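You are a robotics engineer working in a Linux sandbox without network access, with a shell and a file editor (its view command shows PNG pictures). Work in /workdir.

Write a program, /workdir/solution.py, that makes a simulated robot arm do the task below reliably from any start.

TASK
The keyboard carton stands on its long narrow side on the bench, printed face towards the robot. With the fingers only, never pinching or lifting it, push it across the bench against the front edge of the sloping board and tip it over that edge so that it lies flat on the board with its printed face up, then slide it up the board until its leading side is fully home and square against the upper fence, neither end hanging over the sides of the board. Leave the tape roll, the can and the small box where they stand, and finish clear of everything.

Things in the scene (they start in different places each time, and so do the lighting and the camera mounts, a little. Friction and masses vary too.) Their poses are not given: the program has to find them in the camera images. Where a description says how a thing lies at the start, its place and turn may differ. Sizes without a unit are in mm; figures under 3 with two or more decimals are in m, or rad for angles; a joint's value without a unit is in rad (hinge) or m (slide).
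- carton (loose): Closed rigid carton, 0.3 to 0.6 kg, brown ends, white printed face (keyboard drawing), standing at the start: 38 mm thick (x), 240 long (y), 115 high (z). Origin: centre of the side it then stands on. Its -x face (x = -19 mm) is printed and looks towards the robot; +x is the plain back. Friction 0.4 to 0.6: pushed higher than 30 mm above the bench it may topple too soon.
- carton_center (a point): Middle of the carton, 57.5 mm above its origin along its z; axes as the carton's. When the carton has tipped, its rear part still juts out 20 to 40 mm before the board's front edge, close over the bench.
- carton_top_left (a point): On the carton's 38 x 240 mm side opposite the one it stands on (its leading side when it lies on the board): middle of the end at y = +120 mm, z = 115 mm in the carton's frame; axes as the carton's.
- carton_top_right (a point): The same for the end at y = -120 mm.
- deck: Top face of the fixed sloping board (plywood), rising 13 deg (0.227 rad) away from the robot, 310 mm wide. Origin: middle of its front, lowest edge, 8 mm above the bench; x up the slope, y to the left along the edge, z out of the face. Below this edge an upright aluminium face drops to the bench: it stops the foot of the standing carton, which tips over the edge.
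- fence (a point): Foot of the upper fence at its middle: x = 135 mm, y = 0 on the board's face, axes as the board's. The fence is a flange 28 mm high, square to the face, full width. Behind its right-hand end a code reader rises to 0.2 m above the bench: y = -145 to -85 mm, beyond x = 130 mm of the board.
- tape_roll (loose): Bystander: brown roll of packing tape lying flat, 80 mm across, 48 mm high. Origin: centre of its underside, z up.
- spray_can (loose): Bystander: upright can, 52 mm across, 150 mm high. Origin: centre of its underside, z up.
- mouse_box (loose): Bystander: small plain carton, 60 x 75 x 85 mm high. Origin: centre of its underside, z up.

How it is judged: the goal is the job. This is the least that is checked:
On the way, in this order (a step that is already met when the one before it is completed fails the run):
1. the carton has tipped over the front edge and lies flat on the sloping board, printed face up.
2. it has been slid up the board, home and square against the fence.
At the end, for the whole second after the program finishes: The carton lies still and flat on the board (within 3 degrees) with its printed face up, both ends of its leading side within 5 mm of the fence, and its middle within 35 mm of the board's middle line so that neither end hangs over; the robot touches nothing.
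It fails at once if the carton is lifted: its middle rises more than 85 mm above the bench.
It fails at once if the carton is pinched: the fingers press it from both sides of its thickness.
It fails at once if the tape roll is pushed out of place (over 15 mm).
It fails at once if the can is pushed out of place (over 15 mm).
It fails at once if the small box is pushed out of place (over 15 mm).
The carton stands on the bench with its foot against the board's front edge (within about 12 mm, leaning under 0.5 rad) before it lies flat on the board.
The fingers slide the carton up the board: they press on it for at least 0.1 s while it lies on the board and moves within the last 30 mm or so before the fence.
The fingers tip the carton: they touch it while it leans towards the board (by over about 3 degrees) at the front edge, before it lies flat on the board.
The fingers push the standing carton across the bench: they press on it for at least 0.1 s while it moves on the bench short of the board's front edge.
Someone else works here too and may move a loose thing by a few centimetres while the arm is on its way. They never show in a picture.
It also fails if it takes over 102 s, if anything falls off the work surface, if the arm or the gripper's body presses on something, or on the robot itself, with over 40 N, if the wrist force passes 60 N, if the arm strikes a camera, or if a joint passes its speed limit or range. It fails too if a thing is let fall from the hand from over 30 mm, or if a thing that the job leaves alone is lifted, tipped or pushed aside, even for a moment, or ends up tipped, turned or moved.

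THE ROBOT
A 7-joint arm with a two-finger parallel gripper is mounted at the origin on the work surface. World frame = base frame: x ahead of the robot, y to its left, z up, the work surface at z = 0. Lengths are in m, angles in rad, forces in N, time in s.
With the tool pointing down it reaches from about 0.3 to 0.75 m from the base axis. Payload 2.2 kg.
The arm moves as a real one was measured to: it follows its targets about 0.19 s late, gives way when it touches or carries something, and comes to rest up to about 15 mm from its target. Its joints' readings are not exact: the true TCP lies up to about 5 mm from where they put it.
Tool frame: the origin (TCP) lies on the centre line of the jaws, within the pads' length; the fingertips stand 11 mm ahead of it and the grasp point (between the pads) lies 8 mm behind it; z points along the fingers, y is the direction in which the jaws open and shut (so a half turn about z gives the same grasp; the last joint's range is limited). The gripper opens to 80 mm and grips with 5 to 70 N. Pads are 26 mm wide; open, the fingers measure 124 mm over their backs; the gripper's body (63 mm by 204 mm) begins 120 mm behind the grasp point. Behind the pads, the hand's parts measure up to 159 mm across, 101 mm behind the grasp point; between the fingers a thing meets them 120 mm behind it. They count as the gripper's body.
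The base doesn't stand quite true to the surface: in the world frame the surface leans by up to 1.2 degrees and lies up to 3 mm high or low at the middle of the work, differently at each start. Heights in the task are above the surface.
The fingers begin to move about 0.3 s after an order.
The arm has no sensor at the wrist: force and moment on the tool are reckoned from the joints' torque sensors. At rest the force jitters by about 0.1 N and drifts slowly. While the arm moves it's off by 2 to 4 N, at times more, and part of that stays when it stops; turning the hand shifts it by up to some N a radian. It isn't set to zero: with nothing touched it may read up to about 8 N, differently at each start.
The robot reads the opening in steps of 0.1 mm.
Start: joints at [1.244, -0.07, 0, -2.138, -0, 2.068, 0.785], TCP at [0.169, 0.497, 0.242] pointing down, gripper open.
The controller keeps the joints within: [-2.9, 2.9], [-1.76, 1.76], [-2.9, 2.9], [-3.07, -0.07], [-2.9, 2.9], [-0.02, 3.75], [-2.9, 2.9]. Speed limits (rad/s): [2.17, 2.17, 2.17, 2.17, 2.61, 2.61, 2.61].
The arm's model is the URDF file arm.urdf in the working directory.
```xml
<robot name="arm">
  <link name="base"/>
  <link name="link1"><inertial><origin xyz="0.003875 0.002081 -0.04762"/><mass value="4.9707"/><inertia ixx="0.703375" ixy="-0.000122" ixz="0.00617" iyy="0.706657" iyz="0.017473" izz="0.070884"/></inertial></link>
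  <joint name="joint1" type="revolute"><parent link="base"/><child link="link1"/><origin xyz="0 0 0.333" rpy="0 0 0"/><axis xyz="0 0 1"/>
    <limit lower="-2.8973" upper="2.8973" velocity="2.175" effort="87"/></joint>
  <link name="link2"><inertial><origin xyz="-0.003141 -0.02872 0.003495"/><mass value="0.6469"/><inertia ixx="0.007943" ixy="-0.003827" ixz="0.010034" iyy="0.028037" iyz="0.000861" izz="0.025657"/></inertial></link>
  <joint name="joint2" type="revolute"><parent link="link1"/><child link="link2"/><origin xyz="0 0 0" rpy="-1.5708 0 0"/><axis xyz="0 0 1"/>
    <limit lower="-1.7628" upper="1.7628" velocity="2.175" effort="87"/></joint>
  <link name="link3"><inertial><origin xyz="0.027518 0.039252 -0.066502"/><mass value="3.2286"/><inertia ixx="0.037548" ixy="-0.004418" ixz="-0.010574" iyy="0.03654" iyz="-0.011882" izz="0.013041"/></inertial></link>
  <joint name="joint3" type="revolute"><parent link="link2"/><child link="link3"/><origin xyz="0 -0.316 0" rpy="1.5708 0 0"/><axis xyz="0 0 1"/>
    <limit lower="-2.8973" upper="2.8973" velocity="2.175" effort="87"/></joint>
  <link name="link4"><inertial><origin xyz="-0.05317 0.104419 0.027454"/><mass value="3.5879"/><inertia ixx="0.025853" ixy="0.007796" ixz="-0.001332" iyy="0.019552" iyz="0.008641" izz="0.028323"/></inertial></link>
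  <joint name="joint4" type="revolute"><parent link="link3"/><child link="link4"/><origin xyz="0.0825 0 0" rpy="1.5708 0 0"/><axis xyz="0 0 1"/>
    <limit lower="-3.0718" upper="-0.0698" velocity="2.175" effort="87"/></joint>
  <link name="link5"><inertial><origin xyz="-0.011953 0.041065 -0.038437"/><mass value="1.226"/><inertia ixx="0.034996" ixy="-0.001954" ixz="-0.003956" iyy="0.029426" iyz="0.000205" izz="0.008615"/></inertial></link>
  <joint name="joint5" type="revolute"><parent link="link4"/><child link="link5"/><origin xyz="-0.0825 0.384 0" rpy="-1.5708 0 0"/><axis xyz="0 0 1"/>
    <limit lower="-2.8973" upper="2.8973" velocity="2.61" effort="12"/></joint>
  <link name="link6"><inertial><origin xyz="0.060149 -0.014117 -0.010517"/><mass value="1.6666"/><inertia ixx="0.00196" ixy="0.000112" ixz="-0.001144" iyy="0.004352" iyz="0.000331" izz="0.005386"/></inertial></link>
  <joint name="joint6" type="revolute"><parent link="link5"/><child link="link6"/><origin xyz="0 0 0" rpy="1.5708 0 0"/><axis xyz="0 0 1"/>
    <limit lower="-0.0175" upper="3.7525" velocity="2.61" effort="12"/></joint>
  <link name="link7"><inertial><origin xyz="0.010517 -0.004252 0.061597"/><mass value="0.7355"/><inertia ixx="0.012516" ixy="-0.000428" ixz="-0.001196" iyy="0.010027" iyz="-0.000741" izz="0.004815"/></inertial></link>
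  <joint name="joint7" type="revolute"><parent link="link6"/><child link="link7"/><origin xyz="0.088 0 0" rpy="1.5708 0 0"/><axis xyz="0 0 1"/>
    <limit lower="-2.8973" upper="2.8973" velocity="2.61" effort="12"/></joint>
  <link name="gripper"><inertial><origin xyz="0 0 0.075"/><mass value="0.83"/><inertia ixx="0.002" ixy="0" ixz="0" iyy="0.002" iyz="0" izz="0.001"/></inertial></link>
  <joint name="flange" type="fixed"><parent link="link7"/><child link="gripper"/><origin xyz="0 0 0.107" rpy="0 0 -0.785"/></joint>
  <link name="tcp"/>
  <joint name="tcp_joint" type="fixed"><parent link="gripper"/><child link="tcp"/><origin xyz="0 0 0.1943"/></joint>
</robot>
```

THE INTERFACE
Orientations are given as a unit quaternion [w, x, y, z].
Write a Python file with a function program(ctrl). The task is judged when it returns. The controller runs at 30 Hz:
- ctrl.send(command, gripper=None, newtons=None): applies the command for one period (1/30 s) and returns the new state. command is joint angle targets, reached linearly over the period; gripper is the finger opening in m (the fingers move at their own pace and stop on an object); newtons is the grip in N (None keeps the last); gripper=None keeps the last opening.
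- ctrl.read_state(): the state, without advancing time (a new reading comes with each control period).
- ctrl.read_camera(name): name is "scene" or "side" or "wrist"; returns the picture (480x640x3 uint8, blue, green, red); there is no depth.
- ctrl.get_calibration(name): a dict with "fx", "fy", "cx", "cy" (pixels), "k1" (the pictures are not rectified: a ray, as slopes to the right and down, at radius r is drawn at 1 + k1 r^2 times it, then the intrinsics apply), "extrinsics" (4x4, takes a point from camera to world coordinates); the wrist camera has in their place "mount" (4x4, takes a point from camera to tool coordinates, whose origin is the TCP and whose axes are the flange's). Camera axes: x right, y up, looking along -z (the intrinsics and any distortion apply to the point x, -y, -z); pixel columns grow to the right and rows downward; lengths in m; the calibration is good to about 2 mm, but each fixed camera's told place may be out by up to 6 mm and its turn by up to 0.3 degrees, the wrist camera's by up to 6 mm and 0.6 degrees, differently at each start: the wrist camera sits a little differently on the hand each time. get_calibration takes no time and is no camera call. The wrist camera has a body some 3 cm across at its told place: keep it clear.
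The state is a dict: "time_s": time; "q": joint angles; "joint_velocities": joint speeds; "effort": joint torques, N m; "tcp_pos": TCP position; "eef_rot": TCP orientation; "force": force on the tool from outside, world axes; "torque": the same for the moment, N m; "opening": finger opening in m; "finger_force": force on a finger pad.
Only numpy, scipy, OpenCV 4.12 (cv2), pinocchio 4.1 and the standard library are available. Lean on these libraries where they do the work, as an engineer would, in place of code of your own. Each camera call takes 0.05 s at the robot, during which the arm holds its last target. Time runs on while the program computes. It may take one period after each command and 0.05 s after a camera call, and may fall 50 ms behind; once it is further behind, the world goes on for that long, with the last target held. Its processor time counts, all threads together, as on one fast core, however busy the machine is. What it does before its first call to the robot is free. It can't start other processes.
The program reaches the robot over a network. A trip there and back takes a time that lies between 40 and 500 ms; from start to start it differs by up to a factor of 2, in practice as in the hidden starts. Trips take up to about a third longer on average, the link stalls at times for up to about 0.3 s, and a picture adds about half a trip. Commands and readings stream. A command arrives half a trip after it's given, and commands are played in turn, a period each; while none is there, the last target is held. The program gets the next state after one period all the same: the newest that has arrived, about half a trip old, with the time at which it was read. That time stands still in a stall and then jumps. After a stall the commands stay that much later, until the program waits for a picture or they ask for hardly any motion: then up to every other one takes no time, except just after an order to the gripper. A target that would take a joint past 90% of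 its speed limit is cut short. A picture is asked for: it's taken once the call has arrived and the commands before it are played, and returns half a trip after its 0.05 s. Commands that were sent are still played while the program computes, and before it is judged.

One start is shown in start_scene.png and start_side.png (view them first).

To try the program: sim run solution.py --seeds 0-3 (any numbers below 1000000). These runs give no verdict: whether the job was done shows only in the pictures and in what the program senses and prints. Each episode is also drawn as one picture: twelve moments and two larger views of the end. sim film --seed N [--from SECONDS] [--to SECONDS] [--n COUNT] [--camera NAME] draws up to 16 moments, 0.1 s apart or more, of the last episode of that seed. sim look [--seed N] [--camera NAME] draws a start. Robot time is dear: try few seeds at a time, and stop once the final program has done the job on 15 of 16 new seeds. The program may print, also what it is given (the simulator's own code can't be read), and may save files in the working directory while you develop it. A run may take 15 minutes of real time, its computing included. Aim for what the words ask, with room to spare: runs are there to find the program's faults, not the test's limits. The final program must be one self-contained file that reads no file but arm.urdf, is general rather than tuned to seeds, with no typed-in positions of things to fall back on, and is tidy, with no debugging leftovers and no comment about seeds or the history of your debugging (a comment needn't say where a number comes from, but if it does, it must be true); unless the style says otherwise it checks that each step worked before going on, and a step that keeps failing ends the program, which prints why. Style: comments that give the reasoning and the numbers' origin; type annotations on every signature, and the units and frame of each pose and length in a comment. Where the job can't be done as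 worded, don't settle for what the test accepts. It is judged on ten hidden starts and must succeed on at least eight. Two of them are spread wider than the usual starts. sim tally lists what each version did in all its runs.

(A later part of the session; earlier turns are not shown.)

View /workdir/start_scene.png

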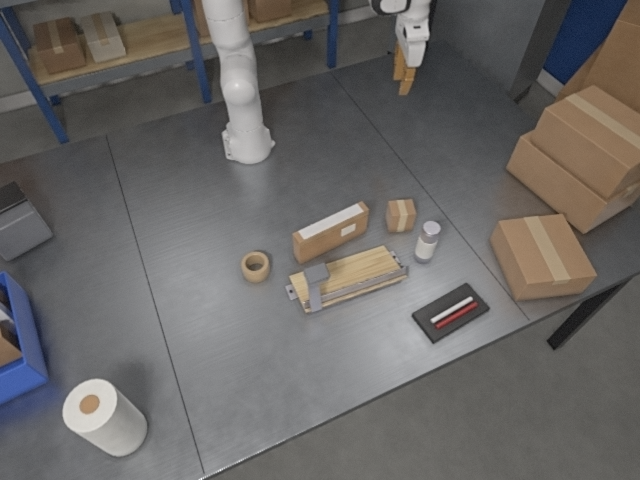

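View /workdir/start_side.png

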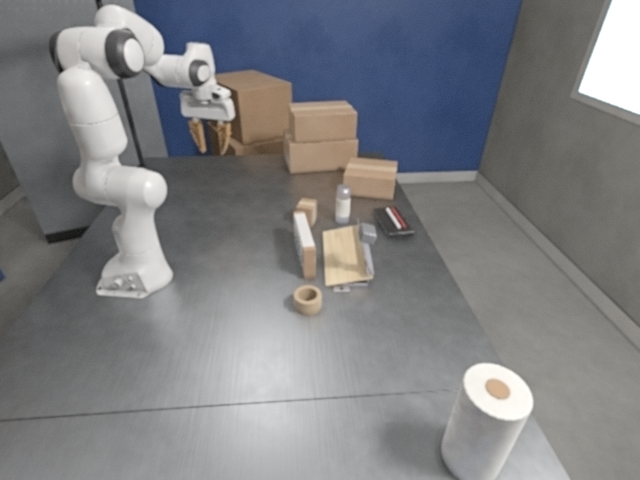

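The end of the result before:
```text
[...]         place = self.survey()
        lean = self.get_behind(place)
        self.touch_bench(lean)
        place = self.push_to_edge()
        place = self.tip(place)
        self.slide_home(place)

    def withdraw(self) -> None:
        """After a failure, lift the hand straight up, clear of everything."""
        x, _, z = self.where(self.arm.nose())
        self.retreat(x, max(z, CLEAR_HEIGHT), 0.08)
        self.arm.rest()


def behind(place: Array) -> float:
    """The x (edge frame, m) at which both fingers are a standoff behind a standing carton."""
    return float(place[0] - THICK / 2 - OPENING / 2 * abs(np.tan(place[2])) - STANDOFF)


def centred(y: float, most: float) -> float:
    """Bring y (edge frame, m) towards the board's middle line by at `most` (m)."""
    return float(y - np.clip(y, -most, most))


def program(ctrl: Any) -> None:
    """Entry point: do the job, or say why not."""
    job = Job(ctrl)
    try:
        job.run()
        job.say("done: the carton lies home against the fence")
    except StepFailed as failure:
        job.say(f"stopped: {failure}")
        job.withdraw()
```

```bash
cd /workdir; PYTHONPATH=dev python3 - <<'E'
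from ed import r,between
between("        felt = self.arm.stroke","    def push_to_edge",'''        for _ in range(TRIES):
            felt = self.arm.stroke(lambda depth: self.at(x, y, -depth, lean),
                                   lambda pose: -self.where(pose)[2],
                                   end=-0.012, overrun=0.045, force=4.0)
            level = float(apply(tool_pose(self.arm.state), TIP_CORNERS)[:, 2].min())  # world, m
            found = felt and abs(level) < 0.015
            if found:
                self.bench = level
            self.retreat(x, LOW_HEIGHT, 0.06)
            if found:
                self.say(f"bench felt at {level * 1e3:.1f} mm")
                return
            self.arm.rest()
        raise StepFailed("the bench was not felt where it should be")

''')
r("PUSH_LEAN, 0.040, 7.0)","PUSH_LEAN, overrun=0.040, force=7.0)")
r("PUSH_LEAN, 0.0, 12.0)","PUSH_LEAN, overrun=0.0, force=12.0)")
r("SLIDE_LEAN, 0.065, 16.0)","SLIDE_LEAN, overrun=0.065, force=16.0)")
r('''the wrist camera sees the board
        beyond its own fingertips."""''','''the wrist camera sees the board
        beyond its own fingertips: leaning 0.4 rad, a third of that height before the edge."""''')
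r("OPENING = 0.080\n","OPENING = 0.080  # between the pads: the gripper stays open, as it starts\n")
E
sim run solution.py --seeds 100-107 | tee /tmp/a
```

```text
seed 100: ran (54.96 s, 3.89 s of it while the program computed)
  peaks (forces smoothed over 0.04 s; joint_speed as a share of its limit): {'wrist_N': 19.01, 'joint_speed': 0.49}
  printed:
      6.3 s  board at [0.518 0.087 0.753] (world; m, m, rad), match 0.16; carton at [ 0.015  0.048 -0.846] from it, match 0.47
     11.3 s  board at [ 0.558  0.109 -0.259] (world; m, m, rad), match 0.93; carton at [-0.067  0.005  0.17 ] from it, match 0.87
     14.0 s  standing carton at x -67.1 mm, y 5.9 mm, 9.8 deg: match 0.85
     19.9 s  bench felt at -0.6 mm
     20.6 s  standing carton at x -67.2 mm, y 5.9 mm, 9.8 deg: match 0.86
     27.5 s  nose stopped at x -40.1 mm
     29.0 s  standing carton at x -19.2 mm, y -3.9 mm, 0.1 deg: match 0.94
     35.4 s  nose ran free at x 17.8 mm
     37.7 s  lying carton at x -18.7 mm, y -4.5 mm, 0.4 deg: match 0.94
     48.0 s  nose stopped at x 12.1 mm
     53.5 s  lying carton at x 21.9 mm, y -4.3 mm, 0.0 deg: match 0.99
     53.5 s  done: the carton lies home against the fence
seed 101: ran (47.31 s, 2.79 s of it while the program computed)
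  peaks (forces smoothed over 0.04 s; joint_speed as a share of its limit): {'wrist_N': 16.48, 'joint_speed': 0.42}
  printed:
      6.1 s  board at [0.596 0.066 0.065] (world; m, m, rad), match 0.94; carton at [-0.076  0.017 -0.071] from it, match 0.76
      8.7 s  standing carton at x -75.6 mm, y 17.4 mm, -4.0 deg: match 0.88
     14.7 s  bench felt at -4.3 mm
     15.3 s  standing carton at x -75.6 mm, y 17.9 mm, -3.9 deg: match 0.90
     22.4 s  nose stopped at x -34.6 mm
     23.7 s  standing carton at x -19.3 mm, y -0.3 mm, -0.8 deg: match 0.96
     30.0 s  nose ran free at x 19.4 mm
     32.3 s  lying carton at x -18.8 mm, y -0.9 mm, 0.3 deg: match 0.96
     40.9 s  nose stopped at x 18.9 mm
     45.9 s  lying carton at x 20.7 mm, y -1.2 mm, 0.1 deg: match 0.97
     45.9 s  done: the carton lies home against the fence
seed 102: ran (49.64 s, 2.73 s of it while the program computed)
  peaks (forces smoothed over 0.04 s; joint_speed as a share of its limit): {'wrist_N': 20.94, 'joint_speed': 0.43}
  printed:
      6.6 s  board at [ 0.568  0.026 -0.113] (world; m, m, rad), match 0.97; carton at [-0.069 -0.002  0.033] from it, match 0.89
      9.4 s  standing carton at x -69.6 mm, y -1.0 mm, 1.9 deg: match 0.94
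     15.3 s  bench felt at -2.4 mm
     16.2 s  standing carton at x -69.6 mm, y -1.0 mm, 1.9 deg: match 0.94
     22.8 s  nose stopped at x -40.6 mm
     24.5 s  standing carton at x -17.2 mm, y -1.5 mm, 0.9 deg: match 0.90
     30.8 s  nose ran free at x 19.1 mm
     33.4 s  lying carton at x -21.1 mm, y -0.2 mm, -0.4 deg: match 0.94
     42.6 s  nose stopped at x 12.8 mm
     48.2 s  lying carton at x 21.4 mm, y -5.4 mm, 0.1 deg: match 0.99
     48.2 s  done: the carton lies home against the fence
seed 103: ran (54.97 s, 2.73 s of it while the program computed)
  peaks (forces smoothed over 0.04 s; joint_speed as a share of its limit): {'wrist_N': 21.2, 'joint_speed': 0.44}
  printed:
      7.2 s  board at [ 0.537 -0.162  0.199] (world; m, m, rad), match 0.95; carton at [-0.067 -0.01   0.073] from it, match 0.80
      9.9 s  standing carton at x -67.3 mm, y -10.0 mm, 4.5 deg: match 0.87
     16.1 s  bench felt at -4.8 mm
     16.9 s  standing carton at x -67.4 mm, y -9.9 mm, 4.5 deg: match 0.88
     24.3 s  nose stopped at x -27.6 mm
     25.9 s  standing carton at x -18.7 mm, y -2.5 mm, 0.4 deg: match 0.84
     33.2 s  nose ran free at x 12.5 mm
     35.6 s  lying carton at x -17.4 mm, y -2.3 mm, 0.4 deg: match 0.94
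     47.6 s  nose stopped at x 26.0 mm
     53.6 s  lying carton at x 22.0 mm, y -1.5 mm, 0.2 deg: match 0.98
     53.6 s  done: the carton lies home against the fence
seed 104: ran (53.33 s, 3.91 s of it while the program computed)
  peaks (forces smoothed over 0.04 s; joint_speed as a share of its limit): {'wrist_N': 20.07, 'joint_speed': 0.5}
  printed:
      6.7 s  board at [ 0.489 -0.005  0.909] (world; m, m, rad), match 0.16; carton at [-0.042  0.083  0.492] from it, match 0.16
     11.5 s  board at [ 0.527  0.038 -0.215] (world; m, m, rad), match 0.98; carton at [-0.075  0.008 -0.034] from it, match 0.96
     14.3 s  standing carton at x -74.9 mm, y 8.2 mm, -1.6 deg: match 1.00
     19.5 s  bench felt at 0.5 mm
     20.2 s  standing carton at x -75.0 mm, y 8.3 mm, -1.6 deg: match 1.00
     27.1 s  nose stopped at x -40.3 mm
     28.6 s  standing carton at x -17.2 mm, y -0.2 mm, 0.3 deg: match 0.99
     34.9 s  nose ran free at x 16.5 mm
     37.3 s  lying carton at x -21.7 mm, y -0.1 mm, 0.8 deg: match 0.95
     46.6 s  nose stopped at x 11.5 mm
     51.9 s  lying carton at x 20.5 mm, y -4.2 mm, -0.4 deg: match 1.00
     51.9 s  done: the carton lies home against the fence
seed 105: ran (50.25 s, 2.73 s of it while the program computed)
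  peaks (forces smoothed over 0.04 s; joint_speed as a share of its limit): {'wrist_N': 21.75, 'joint_speed': 0.39}
  printed:
      6.5 s  board at [0.562 0.091 0.009] (world; m, m, rad), match 0.97; carton at [-0.074 -0.007  0.012] from it, match 0.88
      9.4 s  standing carton at x -75.4 mm, y -6.0 mm, 0.7 deg: match 0.98
     14.8 s  bench felt at 3.3 mm
     15.8 s  standing carton at x -75.4 mm, y -6.8 mm, 0.3 deg: match 0.97
     22.9 s  nose stopped at x -38.0 mm
     24.7 s  standing carton at x -18.2 mm, y -2.7 mm, 0.1 deg: match 0.99
     31.0 s  nose ran free at x 18.6 mm
     33.7 s  lying carton at x -17.6 mm, y -3.2 mm, 0.5 deg: match 0.98
     42.9 s  nose stopped at x 15.2 mm
     48.8 s  lying carton at x 22.1 mm, y -1.1 mm, 0.4 deg: match 0.97
     48.8 s  done: the carton lies home against the fence
seed 106: ran (61.05 s, 3.91 s of it while the program computed)
  peaks (forces smoothed over 0.04 s; joint_speed as a share of its limit): {'wrist_N': 19.91, 'joint_speed': 0.54}
  printed:
      9.1 s  board at [ 0.493 -0.284  0.969] (world; m, m, rad), match 0.19; carton at [-0.047  0.109  0.579] from it, match 0.11
     14.1 s  board at [ 0.503 -0.238 -0.024] (world; m, m, rad), match 0.98; carton at [-0.065 -0.012 -0.122] from it, match 0.90
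     17.0 s  standing carton at x -65.1 mm, y -11.4 mm, -6.3 deg: match 1.00
     23.4 s  bench felt at -5.4 mm
     24.3 s  standing carton at x -64.8 mm, y -11.3 mm, -5.9 deg: match 1.00
     32.0 s  nose stopped at x -29.9 mm
     33.6 s  standing carton at x -18.3 mm, y 2.0 mm, 0.7 deg: match 1.00
     40.2 s  nose ran free at x 17.8 mm
     42.9 s  lying carton at x -15.0 mm, y 3.2 mm, 0.5 deg: match 1.00
     53.7 s  nose stopped at x 23.7 mm
     59.6 s  lying carton at x 21.6 mm, y 0.2 mm, 0.1 deg: match 0.98
     59.6 s  done: the carton lies home against the fence
seed 107: ran (49.65 s, 2.77 s of it while the program computed)
  peaks (forces smoothed over 0.04 s; joint_speed as a share of its limit): {'wrist_N': 20.8, 'joint_speed': 0.41}
  printed:
      6.5 s  board at [0.534 0.039 0.14 ] (world; m, m, rad), match 0.98; carton at [-0.075 -0.011  0.197] from it, match 0.81
      9.2 s  standing carton at x -75.2 mm, y -10.2 mm, 11.4 deg: match 0.84
     14.6 s  bench felt at -0.4 mm
     15.5 s  standing carton at x -75.4 mm, y -9.9 mm, 11.7 deg: match 0.81
     22.8 s  nose stopped at x -40.5 mm
     24.3 s  standing carton at x -18.9 mm, y -9.1 mm, 0.1 deg: match 0.81
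     30.7 s  nose ran free at x 19.0 mm
     33.2 s  lying carton at x -25.3 mm, y -7.3 mm, -0.5 deg: match 0.84
     42.6 s  nose stopped at x 12.7 mm
     48.2 s  lying carton at x 21.0 mm, y -5.1 mm, 0.1 deg: match 0.97
     48.2 s  done: the carton lies home against the fence
seed 100 drawn, picture: /workdir/pics/film_38_100.png
seed 101 drawn, picture: /workdir/pics/film_38_101.png
seed 102 drawn, picture: /workdir/pics/film_38_102.png
seed 103 drawn, picture: /workdir/pics/film_38_103.png
seed 104 drawn, picture: /workdir/pics/film_38_104.png
seed 105 drawn, picture: /workdir/pics/film_38_105.png
seed 106 drawn, picture: /workdir/pics/film_38_106.png
seed 107 drawn, picture: /workdir/pics/film_38_107.png
8 run
```

```bash
cd /workdir; export OMP_NUM_THREADS=1 OPENBLAS_NUM_THREADS=1; mkdir -p data/looks; for s in $(seq 100 107) $(seq 300 371); do p=$(sim look --seed $s | cut -d' ' -f2); mv $p data/looks/$s.png; done
cat > dev/coarse.py <<'E'
import sys; sys.path.insert(0,'dev')
from vis import *
from multiprocessing import Pool
D=pickle.load(open('data/r_2012.pkl','rb')); s=D['shots'][0][2]
def one(f):
    v=[View('scene',cv2.imread(f),D['cal']['scene'],tool_pose(s))]; t=time.process_time()
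    T=Tracker(v); b=T.board.copy(); t=time.process_time()-t; p,a,c=T.locate(v,False,True)
    return f,np.r_[b*1e3,(T.board-b)*1e3,p*1e3,a*100,c*100,t]
R=Pool(4).map(one,sorted(glob.glob('data/looks/*')))
for f,x in R:
    if min(x[9:11])<75 or abs(x[3:5]).max()>15 or abs(x[5])>80: print(f,x)
X=np.array([x for f,x in R]); print(len(X)); print(X.min(0)); print(np.median(X,0)); print(X.max(0))
E
python3 dev/coarse.py | tail -22
PYTHONPATH=dev python3 - <<'E'
from ed import r,between
r("# Corners (m) of what may block",'''# What the first search looks for in the scene camera (deck frame, m): the plywood that the
# fence and the code reader leave in view, with bare bench before it and at both sides.
BOARD_PATTERN = [rectangle((0, 0, 1), (x0, y0, 0), (x1, y1, 0), colour)
                 for x0, x1, y0, y1, colour in ((0.0, 0.11, -0.04, BOARD_WIDTH / 2, WARM),
                                                (0.0, 0.11, -BOARD_WIDTH / 2, -0.135, WARM),
                                                (-0.02, 0.0, -0.18, 0.18, COLD),
                                                (0.0, 0.11, BOARD_WIDTH / 2, 0.19, COLD),
                                                (0.0, 0.11, -0.19, -BOARD_WIDTH / 2, COLD),
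                                                (0.18, 0.22, -0.18, 0.18, COLD))]
# Corners (m) of what may block''')
r("with bare bench before it and at both sides.","with bare bench all round the board.")
r('''        reward = {WARM: evidence * (behind == COLD), COLD: -evidence * (behind == WARM)}
''','''        reward = {colour: sign * evidence * (board is None or behind != colour)
                  for colour, sign in ((WARM, 1), (COLD, -1))}
''')
r('''    """Index of the world pose at which a thing explains most of the pictures, over and
    above what the bench and the board (its world place, if known) explain already."""''','''    """Index of the world pose at which a thing explains most of the pictures. Once the
    board's world place is known, only what bench and board leave unexplained counts."""''')
r("BOARD_FACES[:1], poses","BOARD_PATTERN, poses")
r("np.arange(0.35, 0.76, 0.02), np.arange(-0.36, 0.37, 0.03),","np.arange(0.35, 0.76, 0.015), np.arange(-0.42, 0.43, 0.03),")
r('self.pictures("scene", "side")','self.pictures("scene")')
r('''3),
                   "side": np.repeat((0.006, 0.010), 3)}''','3)}')
r("a fixed camera's turn acts","the scene camera's turn acts")
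E
echo NEW; python3 dev/coarse.py
```

```text
data/looks/349.png [ 537.   -20.  -900.    -1.4    1.6   -4.4 -107.2  141.4 -621.5   21.7   20.3    0.3]
data/looks/350.png [ 475.    40.  -750.     2.    -4.1   38.   -24.7   36.6  551.1   35.3   30.6    0.3]
data/looks/351.png [ 597.   -44.   -15.    -6.9    1.1  -41.5  -69.2 -109.1  224.6   19.6   45.9    0.3]
data/looks/352.png [ 516.    70.  -695.    -5.7    2.4    6.3  -60.2   43.2  650.9   27.5   28.3    0.2]
data/looks/353.png [ 490.  -184.  -555.    44.3  -41.5  695.5  -64.3  -17.   190.9   92.5   98.1    0.3]
data/looks/354.png [ 526.   -56.   365.    10.9   13.3 -135.7  -66.6 -114.8   87.5   78.    41.2    0.2]
data/looks/355.png [ 450.    10.  -850.    -0.6   -0.3   11.4  -48.    55.4  703.9   27.4   29.8    0.2]
data/looks/356.png [ 600.   120.  -135.     6.4   -9.6  -28.8  -74.8  -84.5 -147.2  100.    44.6    0.2]
data/looks/359.png [ 453.   208.   205.     3.1   11.    45.1  -66.  -140.3  -25.4   91.7   54.3    0.3]
data/looks/360.png [ 557.   204.   100.     3.9   -3.1  -30.4  -76.9 -132.3  -32.4   85.6   38.2    0.3]
data/looks/361.png [ 530.   -66.  -945.    -2.6   -4.7   63.7  -54.6   41.7  691.8   35.    25.9    0.2]
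data/looks/362.png [ 587.   150.  -250.     7.9  -11.7   -0.4  -71.9  -83.5  173.2   93.9   50.     0.3]
data/looks/363.png [ 619.   200.  -150.     1.     2.2   -0.9  -70.1 -128.5  154.4   98.9   31.8    0.3]
data/looks/365.png [ 536.   124.  -885.    -4.8    4.6  -11.   -49.5   61.2  691.    32.9   28.9    0.3]
data/looks/366.png [ 544.    64.  -730.    -2.4    1.1  -28.6  -70.3   46.7  531.4   25.3   28.3    0.3]
data/looks/368.png [ 479.   196.  -700.    24.4  -17.6  351.8  -33.   -55.4  489.7   96.1   43.9    0.3]
data/looks/369.png [ 544.    54.  -100.     1.7  -11.7   -5.6  -74.7  -88.8 -194.6   99.5   55.     0.3]
data/looks/371.png [ 570.    30.  -400.    -0.4   -7.2  127.4  -70.9   -6.   182.9   99.   100.     0.2]
80
[ 386.  -184.  -945.   -55.8 -920.6 -623.6 -197.4 -156.4 -944.2   19.6    2.2    0.2]
[ 537.    40.  -250.     1.6    1.     0.9  -71.2    3.7  180.    87.7   43.3    0.3]
[ 620.   318.   830.    44.3   54.6  766.2  163.4  817.7 1258.2  100.   100.     0.4]
NEW
data/looks/322.png [ 564.  -140.  -165.     0.5    0.4    3.4  -69.2   -9.8   20.2   67.7  100.     0.4]
data/looks/351.png [ 586.  -134.   -20.     1.1   -2.    10.8  -71.6  -10.7  214.2   21.6  100.     0.4]
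80
[ 492.  -240.  -315.    -4.4   -6.1  -38.9  -83.1  -15.1 -213.5   21.6   87.2    0.4]
[567.   16.   25.    0.3   0.7  -2.9 -72.1  -1.9  35.8  93.8 100.    0.4]
[627.  194.  280.    3.5   6.6  41.8 -62.4  15.8 222.6 100.  100.    0.5]
```

```bash
cd /workdir; cat > /tmp/t.py <<'E'
import sys; sys.path.insert(0,'dev')
from vis import *
D=pickle.load(open('data/r_2012.pkl','rb')); s=D['shots'][0][2]; o=[]
for k in (322,351):
    im=cv2.imread(f'data/looks/{k}.png'); v=[View('scene',im,D['cal']['scene'],tool_pose(s))]
    T=Tracker(v); print(T.search(v,False)*1e3); p,a,c=T.locate(v,False,True)
    w=cv2.cvtColor(np.clip(v[0].warmth*1000+50,0,255).astype(np.uint8),8)
    print(np.percentile(sample(v[0].warmth,v[0].project(apply(carton_pose(T.board,p,False),CARTON_FACES[0].inside(.01)[0]))),[25,50,75])*1e3)
    o.append(np.hstack([im,draw(im,v[0],T,p,False,(640,480)),draw(w,v[0],T,p,False,(640,480))]))
cv2.imwrite('/tmp/m.png',np.vstack(o))
E
python3 /tmp/t.py
```

View /tmp/m.png

```text
[-66. -12.  30.]
[178.2 217.8 244.3]
[-74. -16. 140.]
[50.1 60.3 65.3]
```

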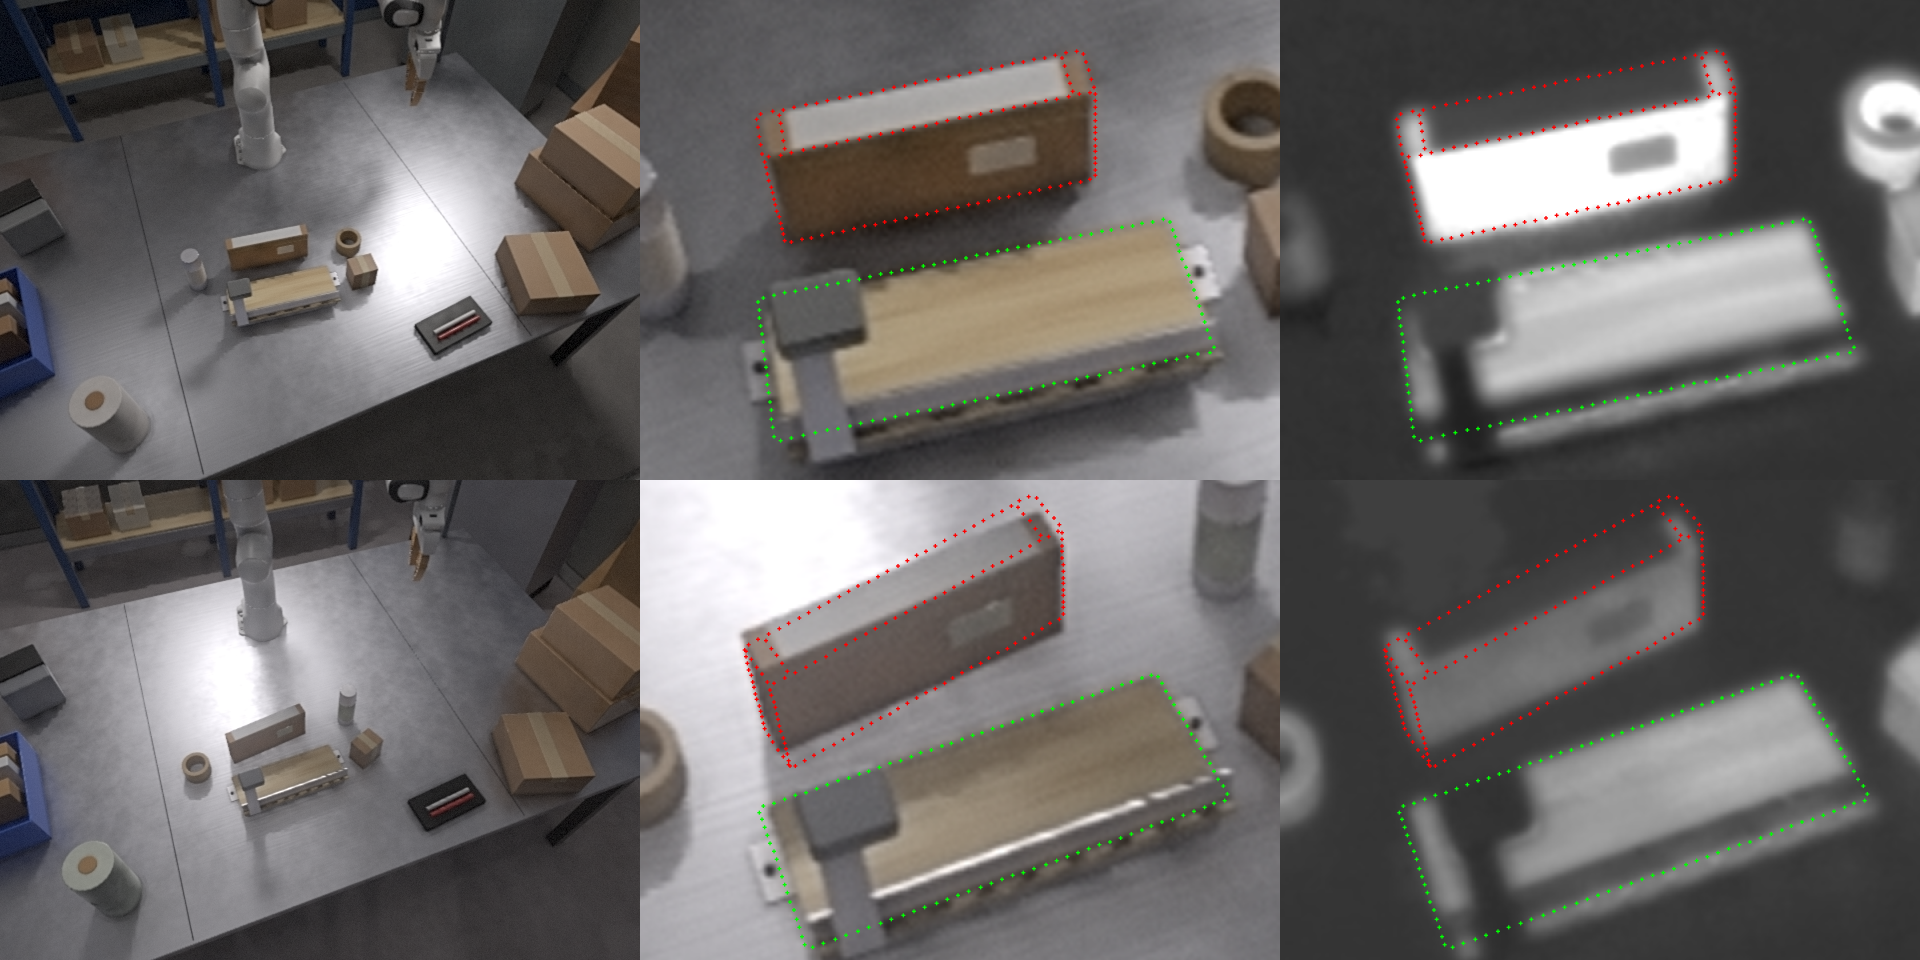

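```bash
cd /workdir; export OMP_NUM_THREADS=1 OPENBLAS_NUM_THREADS=1; PYTHONPATH=dev python3 - <<'E'
from ed import r,between
between("# In sample pictures warm","\n\n\n@dataclass\nclass Face",'''# In sample pictures warm faces lay 0.06 (under glare) to 0.25 above the bench.
WARM_LEVEL = 0.04''')
r("As a ratio this hardly changes with shadow, glare or exposure, so things","As a ratio this survives shadow, glare and changes of exposure, so things")
r("> 0.6 * WARM_LEVEL","> WARM_LEVEL / 2")
between('''    """Share of the expected edges found''',"    return float(close",'''    """Share of the expected edges found within 3 mm of a thing at the world pose, or
    within the colours' blur of 1.5 pixels if that is more."""
    close = sum(np.sum(np.abs(edges.misses(pose)) < max(1.5, 0.003 * edges.view.scale(pose[:3, 3])))
                for edges in found)
''')
r('''        self.bench = 0.0  # world height of the bench as the joints' readings put it, m
''','''        # Cameras and joint readings disagree by up to a centimetre; touch takes that out.
        self.bench = 0.0  # world height at which the bench was felt, m
        self.edge = 0.0  # how far beyond its seen place the front edge was felt, m
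''')
r('''"""World pose of the edge frame."""
        return make_pose((0.0, 0.0, self.bench)) @ place_pose(self.tracker.board)''','''"""World pose of the edge frame, as seen and then corrected by touch."""
        return place_pose(self.tracker.board) @ make_pose((self.edge, 0.0, self.bench))''')
r('''             force: float) -> bool:
        """Stroke through''','''             force: float) -> Optional[float]:
        """Stroke through''')
r("then draw back. Returns whether the nose was stopped.","then draw back. Returns the x (m) at which the nose\n        was stopped, or None if it ran free.")
r('''0.006, 0.06)
        return stopped''','''0.006, 0.06)
        return float(reached) if stopped else None''')
r("stopped = self.push(corners,","stop = self.push(corners,")
r('''            if gap < (0.009 if stopped else 0.005):
''','''            if gap < (0.005 if stop is None else 0.009):
                if stop is not None:
                    self.edge = float(np.clip(stop + THICK, -0.015, 0.015))
''')
r("stopped = self.push([start, first","stop = self.push([start, first")
r('''TIP_HEIGHT, 0.10)
        return stopped''','''TIP_HEIGHT, 0.10)
        return stop is not None''')
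E
for s in $(seq 400 459); do p=$(sim look --seed $s | cut -d' ' -f2); mv $p data/looks/$s.png; done
python3 dev/coarse.py
sed -i "s/'%.2f %.2f'%(a,b))/'%.2f %.2f'%(a,b),'wrong %.2f'%__import__('copy').deepcopy(T).locate(mk(D['shots'][n-len(names):n]),not lying,False)[1])/; s/\[:2\]))/[:1]))/" dev/refit.py; ls data/r_* | xargs -P4 -n3 sh -c 'python3 dev/refit.py "$@" > /tmp/rf.$$; cat /tmp/rf.$$' _; awk 'length>100' solution.py
```

```text
data/looks/304.png [ 565.   180.   385.     6.2    1.9   39.8 -106.7   69.7 -581.8  100.    54.5    0.4]
data/looks/307.png [ 544.   160.   650.     4.3    2.2   17.  -118.4   63.7 -343.3  100.    47.8    0.4]
data/looks/310.png [ 623.   154.   450.     1.3    5.     5.7 -112.5   47.8 -289.5   96.8   50.     0.5]
data/looks/319.png [ 598.   100.    65.   -12.8   11.1 -133.8  -76.3   -1.3   45.1   99.5   95.4    0.5]
data/looks/321.png [ 578.     4.   500.    -0.3    3.    -7.4  -96.7   68.8 -492.2  100.    49.4    0.4]
data/looks/359.png [ 550.    74.   670.     0.     1.7   11.9 -101.8   70.7 -460.1   99.5   50.     0.5]
data/looks/368.png [526.  140.   65.   -0.1   4.6 -89.1 -72.2  -7.4 176.8 100.  100.    0.4]
data/looks/403.png [ 657.    64.   800.     2.2    1.7   -9.2 -108.8   73.8 -392.1   97.9   39.6    0.4]
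data/looks/411.png [ 620.    50.   700.     4.5    5.5   -0.9  -91.3   73.8 -319.3  100.    37.8    0.4]
data/looks/412.png [ 590.   -14.  -235.     0.6    1.5   -7.7  -22.5 -143.3 -243.9   22.8  100.     0.4]
data/looks/422.png [ 593.    94.  -130.    -0.7   -0.5  -14.5    6.5  129.3  571.2   31.9  100.     0.4]
data/looks/457.png [554.   86.  195.   -4.4   5.2 -82.3 -78.1  12.5 -20.3 100.  100.    0.4]
140
[ 470.  -254.  -315.   -12.8  -12.8 -133.8 -118.4 -143.3 -581.8   22.8   37.8    0.4]
[564.    2.   47.5   3.4   1.6 -11.5 -72.9   1.   23.8 100.  100.    0.4]
[657.  206.  800.    9.9  11.1  48.7   6.5 129.3 571.2 100.  100.    0.5]
data/r_9077.pkl
   0 [ -80.7   -3.4 -179.6] -> [ -80.    -4.6 -182.4] 1.00 1.00 wrong 0.29
   0 [ -81.6   -3.4 -167.1] -> [ -80.9   -3.8 -165.5] 1.00 1.00 wrong 0.20
   0 [ -81.4   -3.8 -161.9] -> [ -80.8   -4.3 -162. ] 1.00 1.00 wrong 0.22
   0 [-27.2   9.1  29.6] -> [-18.4   4.   21.9] 0.99 1.00 wrong 0.32
   0 [-22.4   7.7  59.6] -> [-18.4   3.8  20.7] 1.00 1.00 wrong 0.35
   0 [-22.3   7.7  59.6] -> [-18.4   4.   20.6] 0.99 1.00 wrong 0.25
data/r_3125.pkl
   0 [ -79.5   -1.2 -137.5] -> [ -79.1   -1.4 -135.6] 0.93 1.00 wrong 0.17
   0 [ -79.3   -0.6 -129. ] -> [ -79.6   -0.8 -132. ] 1.00 0.98 wrong 0.36
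   0 [ -79.1   -1.1 -125.7] -> [ -79.3   -1.8 -137.4] 1.00 0.98 wrong 0.35
   0 [-19.7   5.1   8.9] -> [-19.7   4.5   9.8] 1.00 0.98 wrong 0.42
   1 [-20.1   4.2  12.8] -> [-21.    3.9  14.9] 1.00 0.88 wrong 0.29
   1 [19.9 -0.7 -6.5] -> [19.9 -0.8 -6.2] 0.99 0.98 wrong 0.21
data/r_4206.pkl
   0 [-67.4  -1.1 -57.6] -> [-67.5  -1.4 -56.3] 1.00 0.99 wrong 0.10
   0 [-67.1  -1.1 -53.4] -> [-67.1  -1.9 -54.4] 1.00 1.00 wrong 0.39
   0 [-66.6  -0.8 -54.4] -> [-66.8  -1.5 -57.1] 1.00 1.00 wrong 0.41
   0 [-17.8  -0.3   5.5] -> [-18.   -0.9   2.8] 0.99 1.00 wrong 0.37
   1 [-17.   -0.1   6.1] -> [-19.7  -0.4   9.2] 1.00 0.86 wrong 0.15
   1 [21.  -4.3 -0.5] -> [21.  -5.1 -0.1] 1.00 0.97 wrong 0.13
data/r_6183.pkl
   0 [-69.4   9.9  94.1] -> [-68.6  10.8  94.4] 1.00 0.95 wrong 0.22
   0 [-70.5  11.  101. ] -> [-69.8  11.4  98.5] 1.00 1.00 wrong 0.10
   0 [-70.6  10.4 102.1] -> [-69.6  10.9 100.7] 1.00 1.00 wrong 0.13
   0 [-20.8   1.4  32.1] -> [-18.8   2.4   7.2] 1.00 1.00 wrong 0.37
   1 [-21.    4.    7.4] -> [-21.    3.7   5.2] 0.99 0.94 wrong 0.09
   1 [22.5 -4.1  1.4] -> [21.  -3.1 -0.8] 1.00 0.97 wrong 0.14
data/r_2012.pkl
   0 [ -68.9    5.9 -156.4] -> [ -69.4    6.3 -159.5] 0.94 0.99 wrong 0.26
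   0 [ -69.     7.  -148.8] -> [ -69.     7.3 -152.5] 1.00 1.00 wrong 0.20
   0 [ -69.3    6.7 -146.5] -> [ -69.3    6.8 -149.6] 1.00 0.98 wrong 0.19
   0 [-16.5   5.1  22. ] -> [-16.6   5.2  19.1] 1.00 1.00 wrong 0.22
   1 [-23.2   6.5  11.8] -> [-23.    6.5  10.3] 0.98 0.74 wrong 0.25
   1 [ 19.9  -4.6 -11.5] -> [ 19.9  -4.5 -11.4] 1.00 0.98 wrong 0.24
   1 [21.6 -5.3  3.1] -> [21.5 -5.4  3.1] 1.00 0.99 wrong 0.19
data/r_2382.pkl
   0 [-76.2  11.6 134.8] -> [-76.2  11.4 135.7] 1.00 0.99 wrong 0.22
   0 [-77.3  12.5 131.6] -> [-76.9  11.9 132.3] 1.00 1.00 wrong 0.31
   0 [-76.5  12.5 137.4] -> [-76.5  11.8 132.2] 1.00 1.00 wrong 0.38
   0 [-19.1  -9.9  12.3] -> [-18.7 -10.5  15.9] 0.99 1.00 wrong 0.35
   1 [-17.6  -9.4   9.4] -> [-15.9  -9.5   9.5] 1.00 0.96 wrong 0.23
   1 [ 20.7 -21.8  -2. ] -> [ 20.7 -22.2  -0.7] 1.00 0.99 wrong 0.16
data/r_2400.pkl
   0 [-72.4  -0.3 -29.9] -> [-72.5  -0.7 -31.7] 0.92 0.99 wrong 0.23
   0 [-73.    1.7 -16.7] -> [-73.    0.7 -17.4] 0.96 0.97 wrong 0.44
   0 [-75.4   2.4  -4.6] -> [-73.1   0.1 -17.8] 0.96 0.97 wrong 0.47
   0 [-15.2  -3.9  51.4] -> [-14.   -5.   26.1] 0.97 1.00 wrong 0.33
   1 [-16.7  -5.2   9.4] -> [-16.8  -5.3   8.9] 0.98 0.88 wrong 0.10
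   1 [ 21.6  -8.1 -11.1] -> [ 21.6  -8.5 -11.9] 0.99 0.98 wrong 0.16
data/r_0552.pkl
   0 [ -71.4   -2.4 -135.6] -> [ -71.5   -2.3 -136.3] 0.99 0.99 wrong 0.17
   0 [ -72.4   -2.1 -141.3] -> [ -72.4   -2.1 -139.4] 0.99 1.00 wrong 0.37
   0 [ -73.3   -2.4 -156.4] -> [ -72.4   -2.2 -139.1] 0.99 1.00 wrong 0.34
   0 [-27.1   6.   -0.3] -> [-17.9   3.9  -4.3] 1.00 1.00 wrong 0.38
   0 [-27.7   5.8 -11.9] -> [-17.9   4.   -5.4] 1.00 1.00 wrong 0.19
   0 [-23.2   5.3  17.8] -> [-18.1   4.2  -2.8] 1.00 1.00 wrong 0.36
data/r_1253.pkl
   0 [-69.3  17.9 171. ] -> [-69.3  17.8 170.2] 0.99 0.99 wrong 0.09
   0 [-69.6  18.5 174.7] -> [-69.5  18.2 172.6] 1.00 1.00 wrong 0.25
   0 [-69.5  18.4 174.1] -> [-69.6  18.2 173.4] 1.00 1.00 wrong 0.24
   0 [-69.7  18.6 171.2] -> [-69.7  18.3 169.8] 1.00 1.00 wrong 0.28
   0 [-17.4   3.3   8.6] -> [-17.3   2.9   8.8] 1.00 1.00 wrong 0.32
   1 [-20.1   1.7   9. ] -> [-20.2   1.6   8.7] 0.98 0.75 wrong 0.21
   1 [ 22.4 -10.    4.3] -> [ 22.4 -10.2   3.9] 1.00 0.97 wrong 0.19
   1 [ 22.3 -10.2   4.2] -> [ 22.4 -10.3   4.2] 1.00 0.99 wrong 0.17
   1 [22.4 -9.9  3.9] -> [ 22.4 -10.5   3.5] 1.00 0.99 wrong 0.15
data/r_1910.pkl
   0 [-66.    5.3 -69. ] -> [-65.9   5.3 -69. ] 0.99 0.99 wrong 0.19
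   0 [-66.5   5.8 -66.3] -> [-66.4   5.8 -66.8] 0.97 1.00 wrong 0.28
   0 [-66.4   5.6 -67. ] -> [-66.4   5.8 -66.4] 0.98 1.00 wrong 0.28
   0 [-18.2  -1.4   8.2] -> [-18.3  -1.5   7.3] 0.97 1.00 wrong 0.35
   1 [-19.5  -1.6  10.2] -> [-21.   -0.9  -2.8] 0.99 0.96 wrong 0.17
   1 [21.5 -1.6  2.7] -> [21.5 -1.7  2.6] 1.00 0.96 wrong 0.19
```

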